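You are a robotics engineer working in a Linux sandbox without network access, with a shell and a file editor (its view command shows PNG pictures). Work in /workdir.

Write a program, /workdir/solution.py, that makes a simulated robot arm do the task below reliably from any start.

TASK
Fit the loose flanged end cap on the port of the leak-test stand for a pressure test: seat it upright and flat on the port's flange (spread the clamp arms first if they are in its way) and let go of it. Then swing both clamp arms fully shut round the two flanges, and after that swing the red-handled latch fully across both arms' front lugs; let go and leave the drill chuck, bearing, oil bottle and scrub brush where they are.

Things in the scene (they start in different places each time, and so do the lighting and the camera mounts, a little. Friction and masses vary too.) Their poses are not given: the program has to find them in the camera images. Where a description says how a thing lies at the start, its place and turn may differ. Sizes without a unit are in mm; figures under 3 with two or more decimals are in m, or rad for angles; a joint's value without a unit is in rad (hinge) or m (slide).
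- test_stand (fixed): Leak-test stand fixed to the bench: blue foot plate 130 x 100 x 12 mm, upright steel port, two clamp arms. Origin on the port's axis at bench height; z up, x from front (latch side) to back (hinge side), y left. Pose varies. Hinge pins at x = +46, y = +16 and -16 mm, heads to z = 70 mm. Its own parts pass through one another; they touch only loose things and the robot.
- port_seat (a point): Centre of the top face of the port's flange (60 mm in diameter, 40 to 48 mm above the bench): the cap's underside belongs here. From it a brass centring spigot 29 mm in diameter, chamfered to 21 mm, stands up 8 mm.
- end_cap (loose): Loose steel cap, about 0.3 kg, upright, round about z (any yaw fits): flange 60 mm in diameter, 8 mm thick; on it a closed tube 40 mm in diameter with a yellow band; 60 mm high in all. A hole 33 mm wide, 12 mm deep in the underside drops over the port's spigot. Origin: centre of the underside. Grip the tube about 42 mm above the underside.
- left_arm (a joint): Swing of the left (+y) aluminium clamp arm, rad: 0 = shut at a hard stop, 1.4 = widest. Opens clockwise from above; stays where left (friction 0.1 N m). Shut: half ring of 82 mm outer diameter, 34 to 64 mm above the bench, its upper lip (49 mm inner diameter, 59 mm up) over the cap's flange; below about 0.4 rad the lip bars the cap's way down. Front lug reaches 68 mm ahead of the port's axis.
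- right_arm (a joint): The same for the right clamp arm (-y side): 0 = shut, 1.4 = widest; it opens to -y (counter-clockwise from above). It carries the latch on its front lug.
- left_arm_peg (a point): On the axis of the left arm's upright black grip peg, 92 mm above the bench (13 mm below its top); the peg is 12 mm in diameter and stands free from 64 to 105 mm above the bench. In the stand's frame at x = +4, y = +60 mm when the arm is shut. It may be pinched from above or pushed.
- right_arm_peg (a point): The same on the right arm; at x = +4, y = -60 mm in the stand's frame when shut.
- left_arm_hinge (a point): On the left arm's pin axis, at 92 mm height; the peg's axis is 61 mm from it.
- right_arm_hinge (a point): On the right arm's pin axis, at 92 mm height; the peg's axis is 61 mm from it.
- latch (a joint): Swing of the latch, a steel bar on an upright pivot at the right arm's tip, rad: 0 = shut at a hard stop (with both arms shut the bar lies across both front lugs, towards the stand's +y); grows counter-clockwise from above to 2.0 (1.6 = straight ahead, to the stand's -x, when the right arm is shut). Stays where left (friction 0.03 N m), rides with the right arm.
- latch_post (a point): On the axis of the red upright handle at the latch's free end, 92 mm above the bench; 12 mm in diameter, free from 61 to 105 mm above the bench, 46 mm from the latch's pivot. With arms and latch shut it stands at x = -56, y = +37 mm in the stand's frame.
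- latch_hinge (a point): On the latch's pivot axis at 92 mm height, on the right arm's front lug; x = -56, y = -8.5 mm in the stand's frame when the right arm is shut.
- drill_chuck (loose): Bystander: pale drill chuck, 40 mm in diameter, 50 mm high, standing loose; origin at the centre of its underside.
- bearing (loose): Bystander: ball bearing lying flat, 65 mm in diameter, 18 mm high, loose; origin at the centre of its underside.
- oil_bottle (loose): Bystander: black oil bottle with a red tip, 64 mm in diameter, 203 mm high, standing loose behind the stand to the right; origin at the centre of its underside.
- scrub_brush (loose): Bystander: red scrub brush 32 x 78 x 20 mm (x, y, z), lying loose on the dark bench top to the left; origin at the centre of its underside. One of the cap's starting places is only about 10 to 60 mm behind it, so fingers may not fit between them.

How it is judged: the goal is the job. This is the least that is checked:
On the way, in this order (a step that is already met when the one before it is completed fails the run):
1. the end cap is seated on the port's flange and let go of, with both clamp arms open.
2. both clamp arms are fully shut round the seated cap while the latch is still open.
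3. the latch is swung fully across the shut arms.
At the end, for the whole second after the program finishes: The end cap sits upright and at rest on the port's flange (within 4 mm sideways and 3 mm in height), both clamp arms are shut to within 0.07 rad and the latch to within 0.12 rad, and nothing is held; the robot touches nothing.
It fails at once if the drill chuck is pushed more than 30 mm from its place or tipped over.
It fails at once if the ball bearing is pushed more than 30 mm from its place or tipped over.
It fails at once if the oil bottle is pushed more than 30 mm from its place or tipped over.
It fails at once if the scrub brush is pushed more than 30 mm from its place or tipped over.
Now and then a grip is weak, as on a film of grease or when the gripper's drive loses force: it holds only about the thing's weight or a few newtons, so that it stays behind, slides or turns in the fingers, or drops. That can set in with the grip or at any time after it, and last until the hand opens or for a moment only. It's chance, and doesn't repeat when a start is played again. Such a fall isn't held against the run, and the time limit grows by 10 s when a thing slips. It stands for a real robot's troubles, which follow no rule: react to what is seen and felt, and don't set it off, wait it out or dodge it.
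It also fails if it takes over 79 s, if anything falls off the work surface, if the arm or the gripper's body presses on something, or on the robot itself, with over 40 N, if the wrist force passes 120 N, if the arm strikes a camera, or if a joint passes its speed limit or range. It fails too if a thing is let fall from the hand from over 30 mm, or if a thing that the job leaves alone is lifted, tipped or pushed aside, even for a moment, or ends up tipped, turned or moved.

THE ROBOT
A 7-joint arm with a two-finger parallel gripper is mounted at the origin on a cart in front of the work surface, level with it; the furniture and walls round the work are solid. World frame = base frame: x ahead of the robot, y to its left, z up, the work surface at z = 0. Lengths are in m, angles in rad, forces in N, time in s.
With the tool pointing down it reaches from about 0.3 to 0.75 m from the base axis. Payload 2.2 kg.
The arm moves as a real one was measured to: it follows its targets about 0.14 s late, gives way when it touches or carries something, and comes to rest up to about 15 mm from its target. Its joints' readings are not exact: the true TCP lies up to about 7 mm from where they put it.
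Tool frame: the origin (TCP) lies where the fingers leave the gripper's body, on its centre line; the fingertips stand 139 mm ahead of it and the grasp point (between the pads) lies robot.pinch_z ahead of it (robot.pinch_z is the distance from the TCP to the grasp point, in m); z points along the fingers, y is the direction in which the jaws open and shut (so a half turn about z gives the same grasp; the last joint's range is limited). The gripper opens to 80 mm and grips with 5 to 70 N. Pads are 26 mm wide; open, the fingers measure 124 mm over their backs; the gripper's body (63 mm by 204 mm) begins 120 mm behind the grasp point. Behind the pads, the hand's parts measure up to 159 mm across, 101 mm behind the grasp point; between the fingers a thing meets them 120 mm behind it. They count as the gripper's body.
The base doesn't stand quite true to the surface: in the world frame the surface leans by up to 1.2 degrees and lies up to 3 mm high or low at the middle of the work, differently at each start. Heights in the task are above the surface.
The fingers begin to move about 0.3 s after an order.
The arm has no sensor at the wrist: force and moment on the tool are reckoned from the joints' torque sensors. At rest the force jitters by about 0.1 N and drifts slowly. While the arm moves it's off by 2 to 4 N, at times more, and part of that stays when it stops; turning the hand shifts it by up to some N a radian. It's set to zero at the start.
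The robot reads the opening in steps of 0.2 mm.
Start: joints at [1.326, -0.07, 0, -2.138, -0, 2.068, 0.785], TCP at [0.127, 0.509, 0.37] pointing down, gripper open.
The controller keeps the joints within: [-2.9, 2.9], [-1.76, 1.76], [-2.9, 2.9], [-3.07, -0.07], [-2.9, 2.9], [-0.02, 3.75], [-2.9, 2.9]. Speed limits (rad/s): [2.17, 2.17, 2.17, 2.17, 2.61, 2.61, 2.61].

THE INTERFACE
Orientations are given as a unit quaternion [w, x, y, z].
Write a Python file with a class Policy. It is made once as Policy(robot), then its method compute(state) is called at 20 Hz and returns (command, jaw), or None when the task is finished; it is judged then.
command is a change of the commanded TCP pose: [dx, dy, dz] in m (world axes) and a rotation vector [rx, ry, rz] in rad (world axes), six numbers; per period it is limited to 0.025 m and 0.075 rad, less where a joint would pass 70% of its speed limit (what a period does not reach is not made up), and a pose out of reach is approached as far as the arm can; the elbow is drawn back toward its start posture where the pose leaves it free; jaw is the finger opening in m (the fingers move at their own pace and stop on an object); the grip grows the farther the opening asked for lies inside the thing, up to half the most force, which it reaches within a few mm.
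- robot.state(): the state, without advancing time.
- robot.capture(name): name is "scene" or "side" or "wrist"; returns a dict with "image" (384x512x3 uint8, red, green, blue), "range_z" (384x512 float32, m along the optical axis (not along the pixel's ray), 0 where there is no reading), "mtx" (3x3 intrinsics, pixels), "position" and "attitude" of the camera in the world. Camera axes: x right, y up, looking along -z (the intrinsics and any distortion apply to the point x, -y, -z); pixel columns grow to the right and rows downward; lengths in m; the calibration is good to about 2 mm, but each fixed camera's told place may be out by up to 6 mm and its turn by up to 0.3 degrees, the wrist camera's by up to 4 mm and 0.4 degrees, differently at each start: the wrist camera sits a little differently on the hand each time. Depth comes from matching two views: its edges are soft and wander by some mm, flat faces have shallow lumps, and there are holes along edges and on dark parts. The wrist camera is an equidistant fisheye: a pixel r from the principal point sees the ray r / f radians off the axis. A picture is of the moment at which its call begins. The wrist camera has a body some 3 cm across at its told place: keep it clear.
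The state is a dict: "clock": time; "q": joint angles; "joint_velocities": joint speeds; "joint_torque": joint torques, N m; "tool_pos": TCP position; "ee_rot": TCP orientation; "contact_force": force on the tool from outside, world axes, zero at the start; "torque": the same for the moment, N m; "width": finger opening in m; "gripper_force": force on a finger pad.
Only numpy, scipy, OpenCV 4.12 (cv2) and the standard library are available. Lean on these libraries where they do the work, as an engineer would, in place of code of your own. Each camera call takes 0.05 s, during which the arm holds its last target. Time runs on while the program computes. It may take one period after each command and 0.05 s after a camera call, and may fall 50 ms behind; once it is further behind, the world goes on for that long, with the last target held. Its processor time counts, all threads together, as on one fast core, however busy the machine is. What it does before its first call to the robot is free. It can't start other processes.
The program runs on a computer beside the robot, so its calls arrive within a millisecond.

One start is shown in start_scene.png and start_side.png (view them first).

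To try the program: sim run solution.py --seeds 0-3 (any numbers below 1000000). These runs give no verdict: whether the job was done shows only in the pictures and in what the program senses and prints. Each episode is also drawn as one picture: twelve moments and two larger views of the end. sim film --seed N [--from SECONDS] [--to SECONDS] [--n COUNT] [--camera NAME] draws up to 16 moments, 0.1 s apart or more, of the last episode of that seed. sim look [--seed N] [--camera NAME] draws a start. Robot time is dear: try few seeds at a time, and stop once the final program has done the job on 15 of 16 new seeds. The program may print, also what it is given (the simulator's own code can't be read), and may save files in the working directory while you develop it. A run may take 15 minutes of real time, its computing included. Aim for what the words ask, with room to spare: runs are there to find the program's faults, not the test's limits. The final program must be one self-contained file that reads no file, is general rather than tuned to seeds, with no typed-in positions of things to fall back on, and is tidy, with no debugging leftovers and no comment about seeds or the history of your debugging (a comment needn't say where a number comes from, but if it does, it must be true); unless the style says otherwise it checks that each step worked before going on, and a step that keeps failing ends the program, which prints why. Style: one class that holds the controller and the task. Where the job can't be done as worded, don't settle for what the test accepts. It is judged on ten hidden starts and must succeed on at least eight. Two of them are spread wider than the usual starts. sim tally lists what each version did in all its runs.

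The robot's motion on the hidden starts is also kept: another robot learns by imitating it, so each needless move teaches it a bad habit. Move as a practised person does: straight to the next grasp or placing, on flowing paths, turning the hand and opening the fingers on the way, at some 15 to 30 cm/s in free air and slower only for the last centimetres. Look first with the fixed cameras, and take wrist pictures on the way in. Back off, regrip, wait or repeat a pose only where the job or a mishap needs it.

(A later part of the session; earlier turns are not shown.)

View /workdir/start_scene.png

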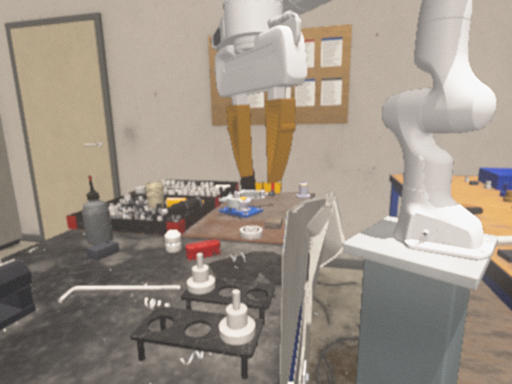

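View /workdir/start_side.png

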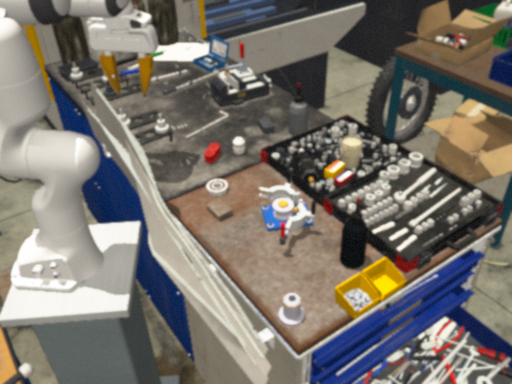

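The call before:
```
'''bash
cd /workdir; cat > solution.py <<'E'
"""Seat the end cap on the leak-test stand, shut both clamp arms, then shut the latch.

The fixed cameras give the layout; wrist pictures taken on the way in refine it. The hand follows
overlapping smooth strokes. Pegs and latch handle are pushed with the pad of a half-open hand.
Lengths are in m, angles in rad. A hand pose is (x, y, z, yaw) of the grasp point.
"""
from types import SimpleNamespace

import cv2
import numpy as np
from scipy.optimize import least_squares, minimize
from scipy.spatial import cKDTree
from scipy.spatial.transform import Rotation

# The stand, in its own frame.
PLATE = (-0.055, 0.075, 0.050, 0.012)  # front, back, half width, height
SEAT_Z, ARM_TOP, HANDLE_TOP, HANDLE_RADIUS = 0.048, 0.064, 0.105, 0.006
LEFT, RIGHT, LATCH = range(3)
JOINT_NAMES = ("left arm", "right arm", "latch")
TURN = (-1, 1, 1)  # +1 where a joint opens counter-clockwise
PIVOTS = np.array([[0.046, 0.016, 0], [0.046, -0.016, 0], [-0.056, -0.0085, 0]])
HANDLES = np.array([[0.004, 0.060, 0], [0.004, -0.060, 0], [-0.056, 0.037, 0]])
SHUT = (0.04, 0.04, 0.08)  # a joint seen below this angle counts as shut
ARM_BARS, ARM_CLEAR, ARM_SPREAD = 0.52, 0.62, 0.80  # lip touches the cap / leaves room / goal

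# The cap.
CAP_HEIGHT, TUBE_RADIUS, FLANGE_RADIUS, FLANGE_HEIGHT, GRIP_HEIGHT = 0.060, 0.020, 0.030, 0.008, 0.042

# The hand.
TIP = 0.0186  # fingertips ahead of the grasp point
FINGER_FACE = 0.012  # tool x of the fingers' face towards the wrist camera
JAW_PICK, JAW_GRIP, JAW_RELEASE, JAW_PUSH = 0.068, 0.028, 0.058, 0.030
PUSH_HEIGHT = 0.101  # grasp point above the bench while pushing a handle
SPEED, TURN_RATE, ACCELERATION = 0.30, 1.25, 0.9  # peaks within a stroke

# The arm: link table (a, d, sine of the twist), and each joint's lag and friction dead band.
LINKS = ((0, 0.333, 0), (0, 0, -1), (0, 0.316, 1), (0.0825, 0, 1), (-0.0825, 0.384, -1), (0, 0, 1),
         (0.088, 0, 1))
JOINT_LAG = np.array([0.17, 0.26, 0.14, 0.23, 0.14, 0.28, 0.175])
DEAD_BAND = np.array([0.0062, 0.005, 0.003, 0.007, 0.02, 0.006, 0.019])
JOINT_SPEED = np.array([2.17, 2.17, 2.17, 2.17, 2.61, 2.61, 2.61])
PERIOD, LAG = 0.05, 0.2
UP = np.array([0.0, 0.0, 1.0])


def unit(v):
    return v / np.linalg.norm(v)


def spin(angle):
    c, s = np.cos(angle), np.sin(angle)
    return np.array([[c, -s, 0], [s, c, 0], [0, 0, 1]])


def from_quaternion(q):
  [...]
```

View /tmp/v.png

```text
data/e2_37307.pkl 0.13s mount [-0.329 -1.554  0.   ] 
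  side  [0.52  0.066 0.   ] -0.160 [0.536 1.035 1.021] cap [ 0.509 -0.098  0.005] spread 0.80 0.80 gripyaw -0.70 32307
  wrist [0.53  0.065 0.004] -0.188 [0.536 1.035 1.021] cap  ms 2 11 0
  wrist [0.528 0.065 0.003] -0.195 [0.536 1.035 1.169] cap  ms 2 10 0
  wrist [0.527 0.065 0.002] -0.196 [0.532 1.051 1.15 ] cap  ms 2 10 0
  wrist [0.526 0.065 0.002] -0.195 [0.527 1.057 1.127] cap  ms 2 10 0
data/e2_37785.pkl 0.12s mount [-3.108  0.672  0.   ] 
  side  [0.555 0.058 0.   ] -0.340 [0.427 1.099 1.18 ] cap [ 0.527 -0.205  0.007] spread 0.80 0.80 gripyaw -0.50 31628
  wrist [0.561 0.052 0.003] -0.349 [0.427 1.099 1.18 ] cap  ms 2 11 0
  wrist [ 0.558  0.055 -0.001] -0.348 [0.406 1.061 1.233] cap  ms 2 10 0
  wrist [ 0.557  0.057 -0.001] -0.338 [0.405 1.072 1.176] cap  ms 2 10 0
data/e2_39019.pkl 0.13s mount [ 1.388 -0.862  0.   ] 
  side  [0.512 0.121 0.   ] -0.225 [0.596 0.849 1.467] cap [0.307 0.371 0.003] spread 0.80 0.80 gripyaw -0.50 32129
  wrist  -0.225 [0.596 0.849 1.467] cap [0.321 0.365 0.003] ms 2 2 6
  wrist  -0.225 [0.596 0.849 1.467] cap [0.321 0.364 0.002] ms 2 2 5
  wrist [0.52  0.121 0.008] -0.246 [0.574 0.826 1.467] cap [0.321 0.363 0.002] ms 2 11 5
  wrist [0.52  0.12  0.007] -0.244 [0.564 0.857 1.574] cap [0.322 0.363 0.001] ms 2 10 6
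  wrist [0.519 0.12  0.007] -0.241 [0.564 0.868 1.534] cap [0.321 0.362 0.   ] ms 3 10 6
  wrist [0.519 0.12  0.007] -0.237 [0.56  0.867 1.531] cap  ms 2 10 0
data/e2_39647.pkl 0.13s mount [-0.14   0.685  0.   ] 
  side  [0.529 0.096 0.   ] -0.044 [1.136 0.937 1.451] cap [0.43  0.454 0.012] spread 0.80 0.80 gripyaw -0.50 29986
  wrist  -0.044 [1.136 0.937 1.451] cap [0.43  0.451 0.011] ms 2 2 5
  wrist  -0.044 [1.136 0.937 1.451] cap [0.429 0.45  0.011] ms 2 2 5
  wrist [0.527 0.093 0.008] -0.087 [1.136 0.937 1.451] cap [0.43  0.449 0.01 ] ms 2 10 5
  wrist [0.526 0.093 0.008] -0.090 [1.136 0.937 1.451] cap [0.429 0.447 0.009] ms 2 10 5
  wrist [0.525 0.093 0.007] -0.101 [1.07  0.981 1.556] cap [0.429 0.447 0.009] ms 2 10 5
  wrist [0.525 0.093 0.007] -0.100 [1.068 0.987 1.556] cap  ms 2 10 0
data/e2_39786.pkl 0.13s mount [ 1.079 -0.585  0.   ] 
  side  [0.545 0.057 0.   ] -0.275 [0.801 0.842 1.673] cap [0.348 0.407 0.005] spread 0.80 0.80 gripyaw -1.09 31417
  wrist  -0.275 [0.801 0.842 1.673] cap [0.356 0.404 0.004] ms 2 2 4
  wrist  -0.275 [0.801 0.842 1.673] cap [0.356 0.403 0.004] ms 2 2 4
  wrist [0.553 0.064 0.003] -0.282 [0.801 0.842 1.673] cap [0.355 0.403 0.003] ms 2 10 5
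  wrist [0.551 0.064 0.003] -0.289 [0.774 0.842 1.764] cap [0.355 0.401 0.002] ms 2 10 5
  wrist [0.55  0.063 0.002] -0.298 [0.778 0.905 1.619] cap  ms 2 10 0
  wrist [0.55  0.064 0.002] -0.293 [0.781 0.906 1.603] cap  ms 2 10 0
data/e2_40404.pkl 0.13s mount [-1.679  0.301  0.   ] 
  side  [ 0.533 -0.023  0.   ] 0.271 [0.808 0.93  1.566] cap [0.431 0.483 0.001] spread 0.80 0.80 gripyaw -0.50 32082
  wrist  0.271 [0.808 0.93  1.566] cap [0.442 0.484 0.001] ms 2 2 5
  wrist [ 0.539 -0.025  0.006] 0.240 [0.829 0.93  1.566] cap [ 0.442  0.482 -0.   ] ms 3 10 5
  wrist [ 0.538 -0.026  0.006] 0.247 [0.819 0.93  1.566] cap [ 0.442  0.48  -0.002] ms 2 10 5
  wrist [ 0.537 -0.025  0.005] 0.244 [0.796 0.958 1.566] cap  ms 2 11 0
  wrist [ 0.536 -0.025  0.004] 0.246 [0.796 0.958 1.566] cap  ms 2 11 0
data/e2_40722.pkl 0.14s mount [-2.106 -3.074  0.   ] 
  side  [0.573 0.044 0.   ] -0.275 [0.705 0.872 1.502] cap [0.427 0.426 0.006] spread 0.80 0.80 gripyaw -0.50 31272
  wrist  -0.275 [0.705 0.872 1.502] cap [0.436 0.427 0.006] ms 2 2 5
  wrist  -0.275 [0.705 0.872 1.502] cap [0.436 0.426 0.005] ms 2 2 5
  wrist [0.581 0.043 0.001] -0.232 [0.705 0.872 1.502] cap [0.436 0.425 0.005] ms 2 11 4
  wrist [0.58  0.042 0.   ] -0.245 [0.704 0.872 1.373] cap  ms 2 11 0
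  wrist [ 0.579  0.042 -0.   ] -0.249 [0.703 0.834 1.539] cap  ms 3 11 0
  wrist [ 0.579  0.042 -0.001] -0.248 [0.703 0.833 1.54 ] cap  ms 3 11 0
data/e2_40880.pkl 0.12s mount [2.89  0.368 0.   ] 
  side  [0.502 0.036 0.   ] -0.078 [0.393 0.826 1.341] cap [0.361 0.452 0.005] spread 0.80 0.80 gripyaw -0.50 31430
  wrist  -0.078 [0.393 0.826 1.341] cap [0.372 0.451 0.005] ms 2 2 5
  wrist  -0.078 [0.393 0.826 1.341] cap [0.373 0.451 0.005] ms 2 2 5
  wrist [ 0.51   0.034 -0.001] -0.156 [0.37  0.826 1.341] cap [0.372 0.451 0.003] ms 2 11 5
  wrist [ 0.509  0.034 -0.002] -0.157 [0.35  0.826 1.605] cap  ms 2 10 0
  wrist [ 0.508  0.035 -0.003] -0.163 [0.333 0.909 1.381] cap  ms 2 10 0
  wrist [ 0.507  0.036 -0.003] -0.165 [0.328 0.911 1.385] cap  ms 2 10 0
data/e2_40907.pkl 0.11s mount [ 0.946 -4.248  0.   ] 
  side  [0.53  0.069 0.   ] -0.329 [0.755 0.842 1.53 ] cap [0.427 0.433 0.008] spread 0.80 0.80 gripyaw -0.50 30743
  wrist  -0.329 [0.755 0.842 1.53 ] cap [0.433 0.433 0.008] ms 2 2 5
  wrist  -0.329 [0.755 0.842 1.53 ] cap [0.433 0.433 0.007] ms 2 2 5
  wrist  -0.329 [0.755 0.842 1.53 ] cap [0.432 0.434 0.006] ms 2 5 4
  wrist [0.535 0.067 0.001] -0.331 [0.755 0.777 1.698] cap  ms 2 10 0
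  wrist [0.535 0.069 0.001] -0.339 [0.739 0.836 1.578] cap  ms 2 10 0
  wrist [0.534 0.07  0.001] -0.329 [0.747 0.843 1.552] cap  ms 2 10 0
data/e2_41144.pkl 0.11s mount [0.06  1.139 0.   ] 
  side  [0.482 0.056 0.   ] 0.207 [0.902 1.068 1.576] cap [0.493 0.208 0.004] spread 0.80 0.80 gripyaw 1.00 29807
  wrist [0.493 0.047 0.006] 0.192 [0.92  1.068 1.576] cap [0.505 0.2   0.004] ms 2 10 5
  wrist [0.492 0.046 0.005] 0.182 [0.884 1.068 1.576] cap [0.504 0.198 0.002] ms 2 10 5
  wrist [0.491 0.047 0.004] 0.189 [0.867 1.062 1.576] cap [0.503 0.197 0.001] ms 2 9 4
  wrist [0.49  0.048 0.003] 0.192 [0.859 1.065 1.576] cap  ms 2 10 0
data/e2_41507.pkl 0.11s mount [-0.969 -1.937  0.   ] 
  side  [0.47 0.11 0.  ] 0.274 [1.057 0.811 1.407] cap [0.378 0.422 0.005] spread 0.80 0.80 gripyaw -0.70 30956
  wrist  0.274 [1.057 0.811 1.407] cap [0.383 0.419 0.005] ms 2 2 5
  wrist  0.274 [1.057 0.811 1.407] cap [0.382 0.418 0.004] ms 2 2 5
  wrist [0.471 0.12  0.005] 0.206 [1.036 0.836 1.407] cap [0.383 0.418 0.002] ms 3 11 4
  wrist [0.47  0.12  0.003] 0.189 [0.989 0.836 1.407] cap [0.381 0.416 0.001] ms 2 10 5
  wrist [0.469 0.121 0.002] 0.191 [0.988 0.901 1.407] cap [0.381 0.418 0.001] ms 2 9 5
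  wrist [0.469 0.123 0.002] 0.198 [0.982 0.904 1.407] cap  ms 2 9 0
data/e2_41791.pkl 0.12s mount [-0.026  1.358  0.   ] 
  side  [0.561 0.014 0.   ] -0.138 [0.396 1.053 1.448] cap [0.409 0.352 0.009] spread 0.80 0.80 gripyaw -0.50 30286
  wrist  -0.138 [0.396 1.053 1.448] cap [0.419 0.355 0.009] ms 2 2 5
  wrist  -0.138 [0.396 1.053 1.448] cap [0.42  0.354 0.009] ms 2 2 4
  wrist [0.57  0.015 0.007] -0.165 [0.396 1.053 1.448] cap [0.42  0.352 0.006] ms 2 10 5
  wrist [0.566 0.014 0.003] -0.184 [0.346 1.084 1.448] cap [0.416 0.35  0.003] ms 2 10 5
  wrist [0.566 0.015 0.003] -0.182 [0.345 1.08  1.448] cap  ms 2 10 0
data/ex_3607.pkl 0.12s mount [ 0.271 -0.52   0.   ] 
  side  [0.488 0.103 0.   ] 0.060 [0.374 0.906 1.391] cap [ 0.528 -0.124  0.002] spread 0.80 0.80 gripyaw -0.50 32331
  wrist [0.485 0.101 0.001] 0.044 [0.372 0.917 1.449] cap [ 0.527 -0.131  0.002] ms 3 12 5
  wrist [0.485 0.101 0.001] 0.047 [0.363 0.929 1.404] cap [ 0.526 -0.13   0.002] ms 3 11 5
  wrist [0.485 0.102 0.   ] 0.046 [0.364 0.925 1.428] cap [ 0.527 -0.129  0.001] ms 3 11 5
  wrist [0.484 0.103 0.   ] 0.046 [0.365 0.928 1.428] cap [ 0.527 -0.128  0.001] ms 3 11 5
  wrist [ 0.484  0.102 -0.   ] 0.050 [0.367 0.955 1.428] cap  ms 2 11 0
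  wrist [ 0.483  0.102 -0.   ] 0.049 [0.366 0.916 1.428] cap [ 0.526 -0.129  0.002] ms 2 10 5
data/ex_3802.pkl 0.13s mount [-2.419  0.64   0.   ] 
  side  [0.541 0.032 0.   ] -0.326 [0.973 1.049 1.513] cap [0.461 0.357 0.007] spread 0.80 0.80 gripyaw -0.40 32228
  wrist [0.548 0.031 0.003] -0.337 [0.956 1.05  1.507] cap [0.468 0.354 0.006] ms 3 11 5
  wrist [0.547 0.031 0.003] -0.340 [0.949 1.063 1.51 ] cap [0.467 0.354 0.005] ms 3 11 5
  wrist [0.547 0.032 0.003] -0.339 [0.942 1.061 1.507] cap  ms 3 11 0
  wrist [0.547 0.032 0.003] -0.339 [0.949 1.061 1.507] cap  ms 3 11 0
  wrist [0.547 0.031 0.003] -0.340 [0.936 1.061 1.507] cap  ms 2 10 0
  wrist [0.546 0.031 0.003] -0.337 [0.937 1.061 1.456] cap  ms 2 11 0
  wrist [0.546 0.031 0.002] -0.341 [0.933 1.056 1.456] cap  ms 2 11 0
data/ex_3992.pkl 0.11s mount [-3.144  0.051  0.   ] 
  side  [0.505 0.179 0.   ] -0.349 [0.705 1.077 1.307] cap [0.084 0.66  0.004] spread 0.80 0.80 gripyaw 0.30 31460
  wrist [0.507 0.172 0.001] -0.287 [0.789 0.992 1.307] cap  ms 2 11 0
  wrist [ 0.506  0.172 -0.   ] -0.294 [0.78  1.008 1.307] cap  ms 2 10 0
  wrist [ 0.506  0.174 -0.   ] -0.293 [0.776 1.007 1.307] cap  ms 3 11 0
  wrist [ 0.506  0.174 -0.   ] -0.290 [0.781 1.041 1.128] cap  ms 3 10 0
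  wrist [0.505 0.175 0.   ] -0.282 [0.784 1.041 1.028] cap  ms 2 11 0
  wrist [ 0.505  0.175 -0.   ] -0.292 [0.772 1.041 1.107] cap  ms 2 11 0
  wrist [ 0.505  0.175 -0.001] -0.294 [0.77  1.013 1.226] cap  ms 2 10 0
data/ex_4134.pkl 0.14s mount [-1.025 -3.248  0.   ] 
  side  [0.558 0.068 0.   ] 0.299 [0.549 0.951 1.485] cap [0.42  0.193 0.007] spread 0.80 0.80 gripyaw -0.50 30981
  wrist [0.556 0.073 0.004] 0.276 [0.528 0.925 1.711] cap [0.419 0.193 0.005] ms 3 10 5
  wrist [0.556 0.073 0.003] 0.296 [0.531 0.93  1.63 ] cap [0.42  0.194 0.004] ms 2 10 4
  wrist [0.555 0.074 0.002] 0.296 [0.526 0.925 1.655] cap [0.419 0.195 0.003] ms 2 10 5
  wrist [0.556 0.074 0.002] 0.299 [0.529 0.93  1.627] cap [0.419 0.195 0.004] ms 3 10 5
  wrist  0.299 [0.529 0.93  1.627] cap [0.419 0.195 0.003] ms 2 5 6
  wrist [0.555 0.074 0.002] 0.306 [0.532 0.898 1.627] cap  ms 2 10 0
  wrist [0.555 0.074 0.002] 0.306 [0.528 0.915 1.645] cap  ms 2 10 0
```

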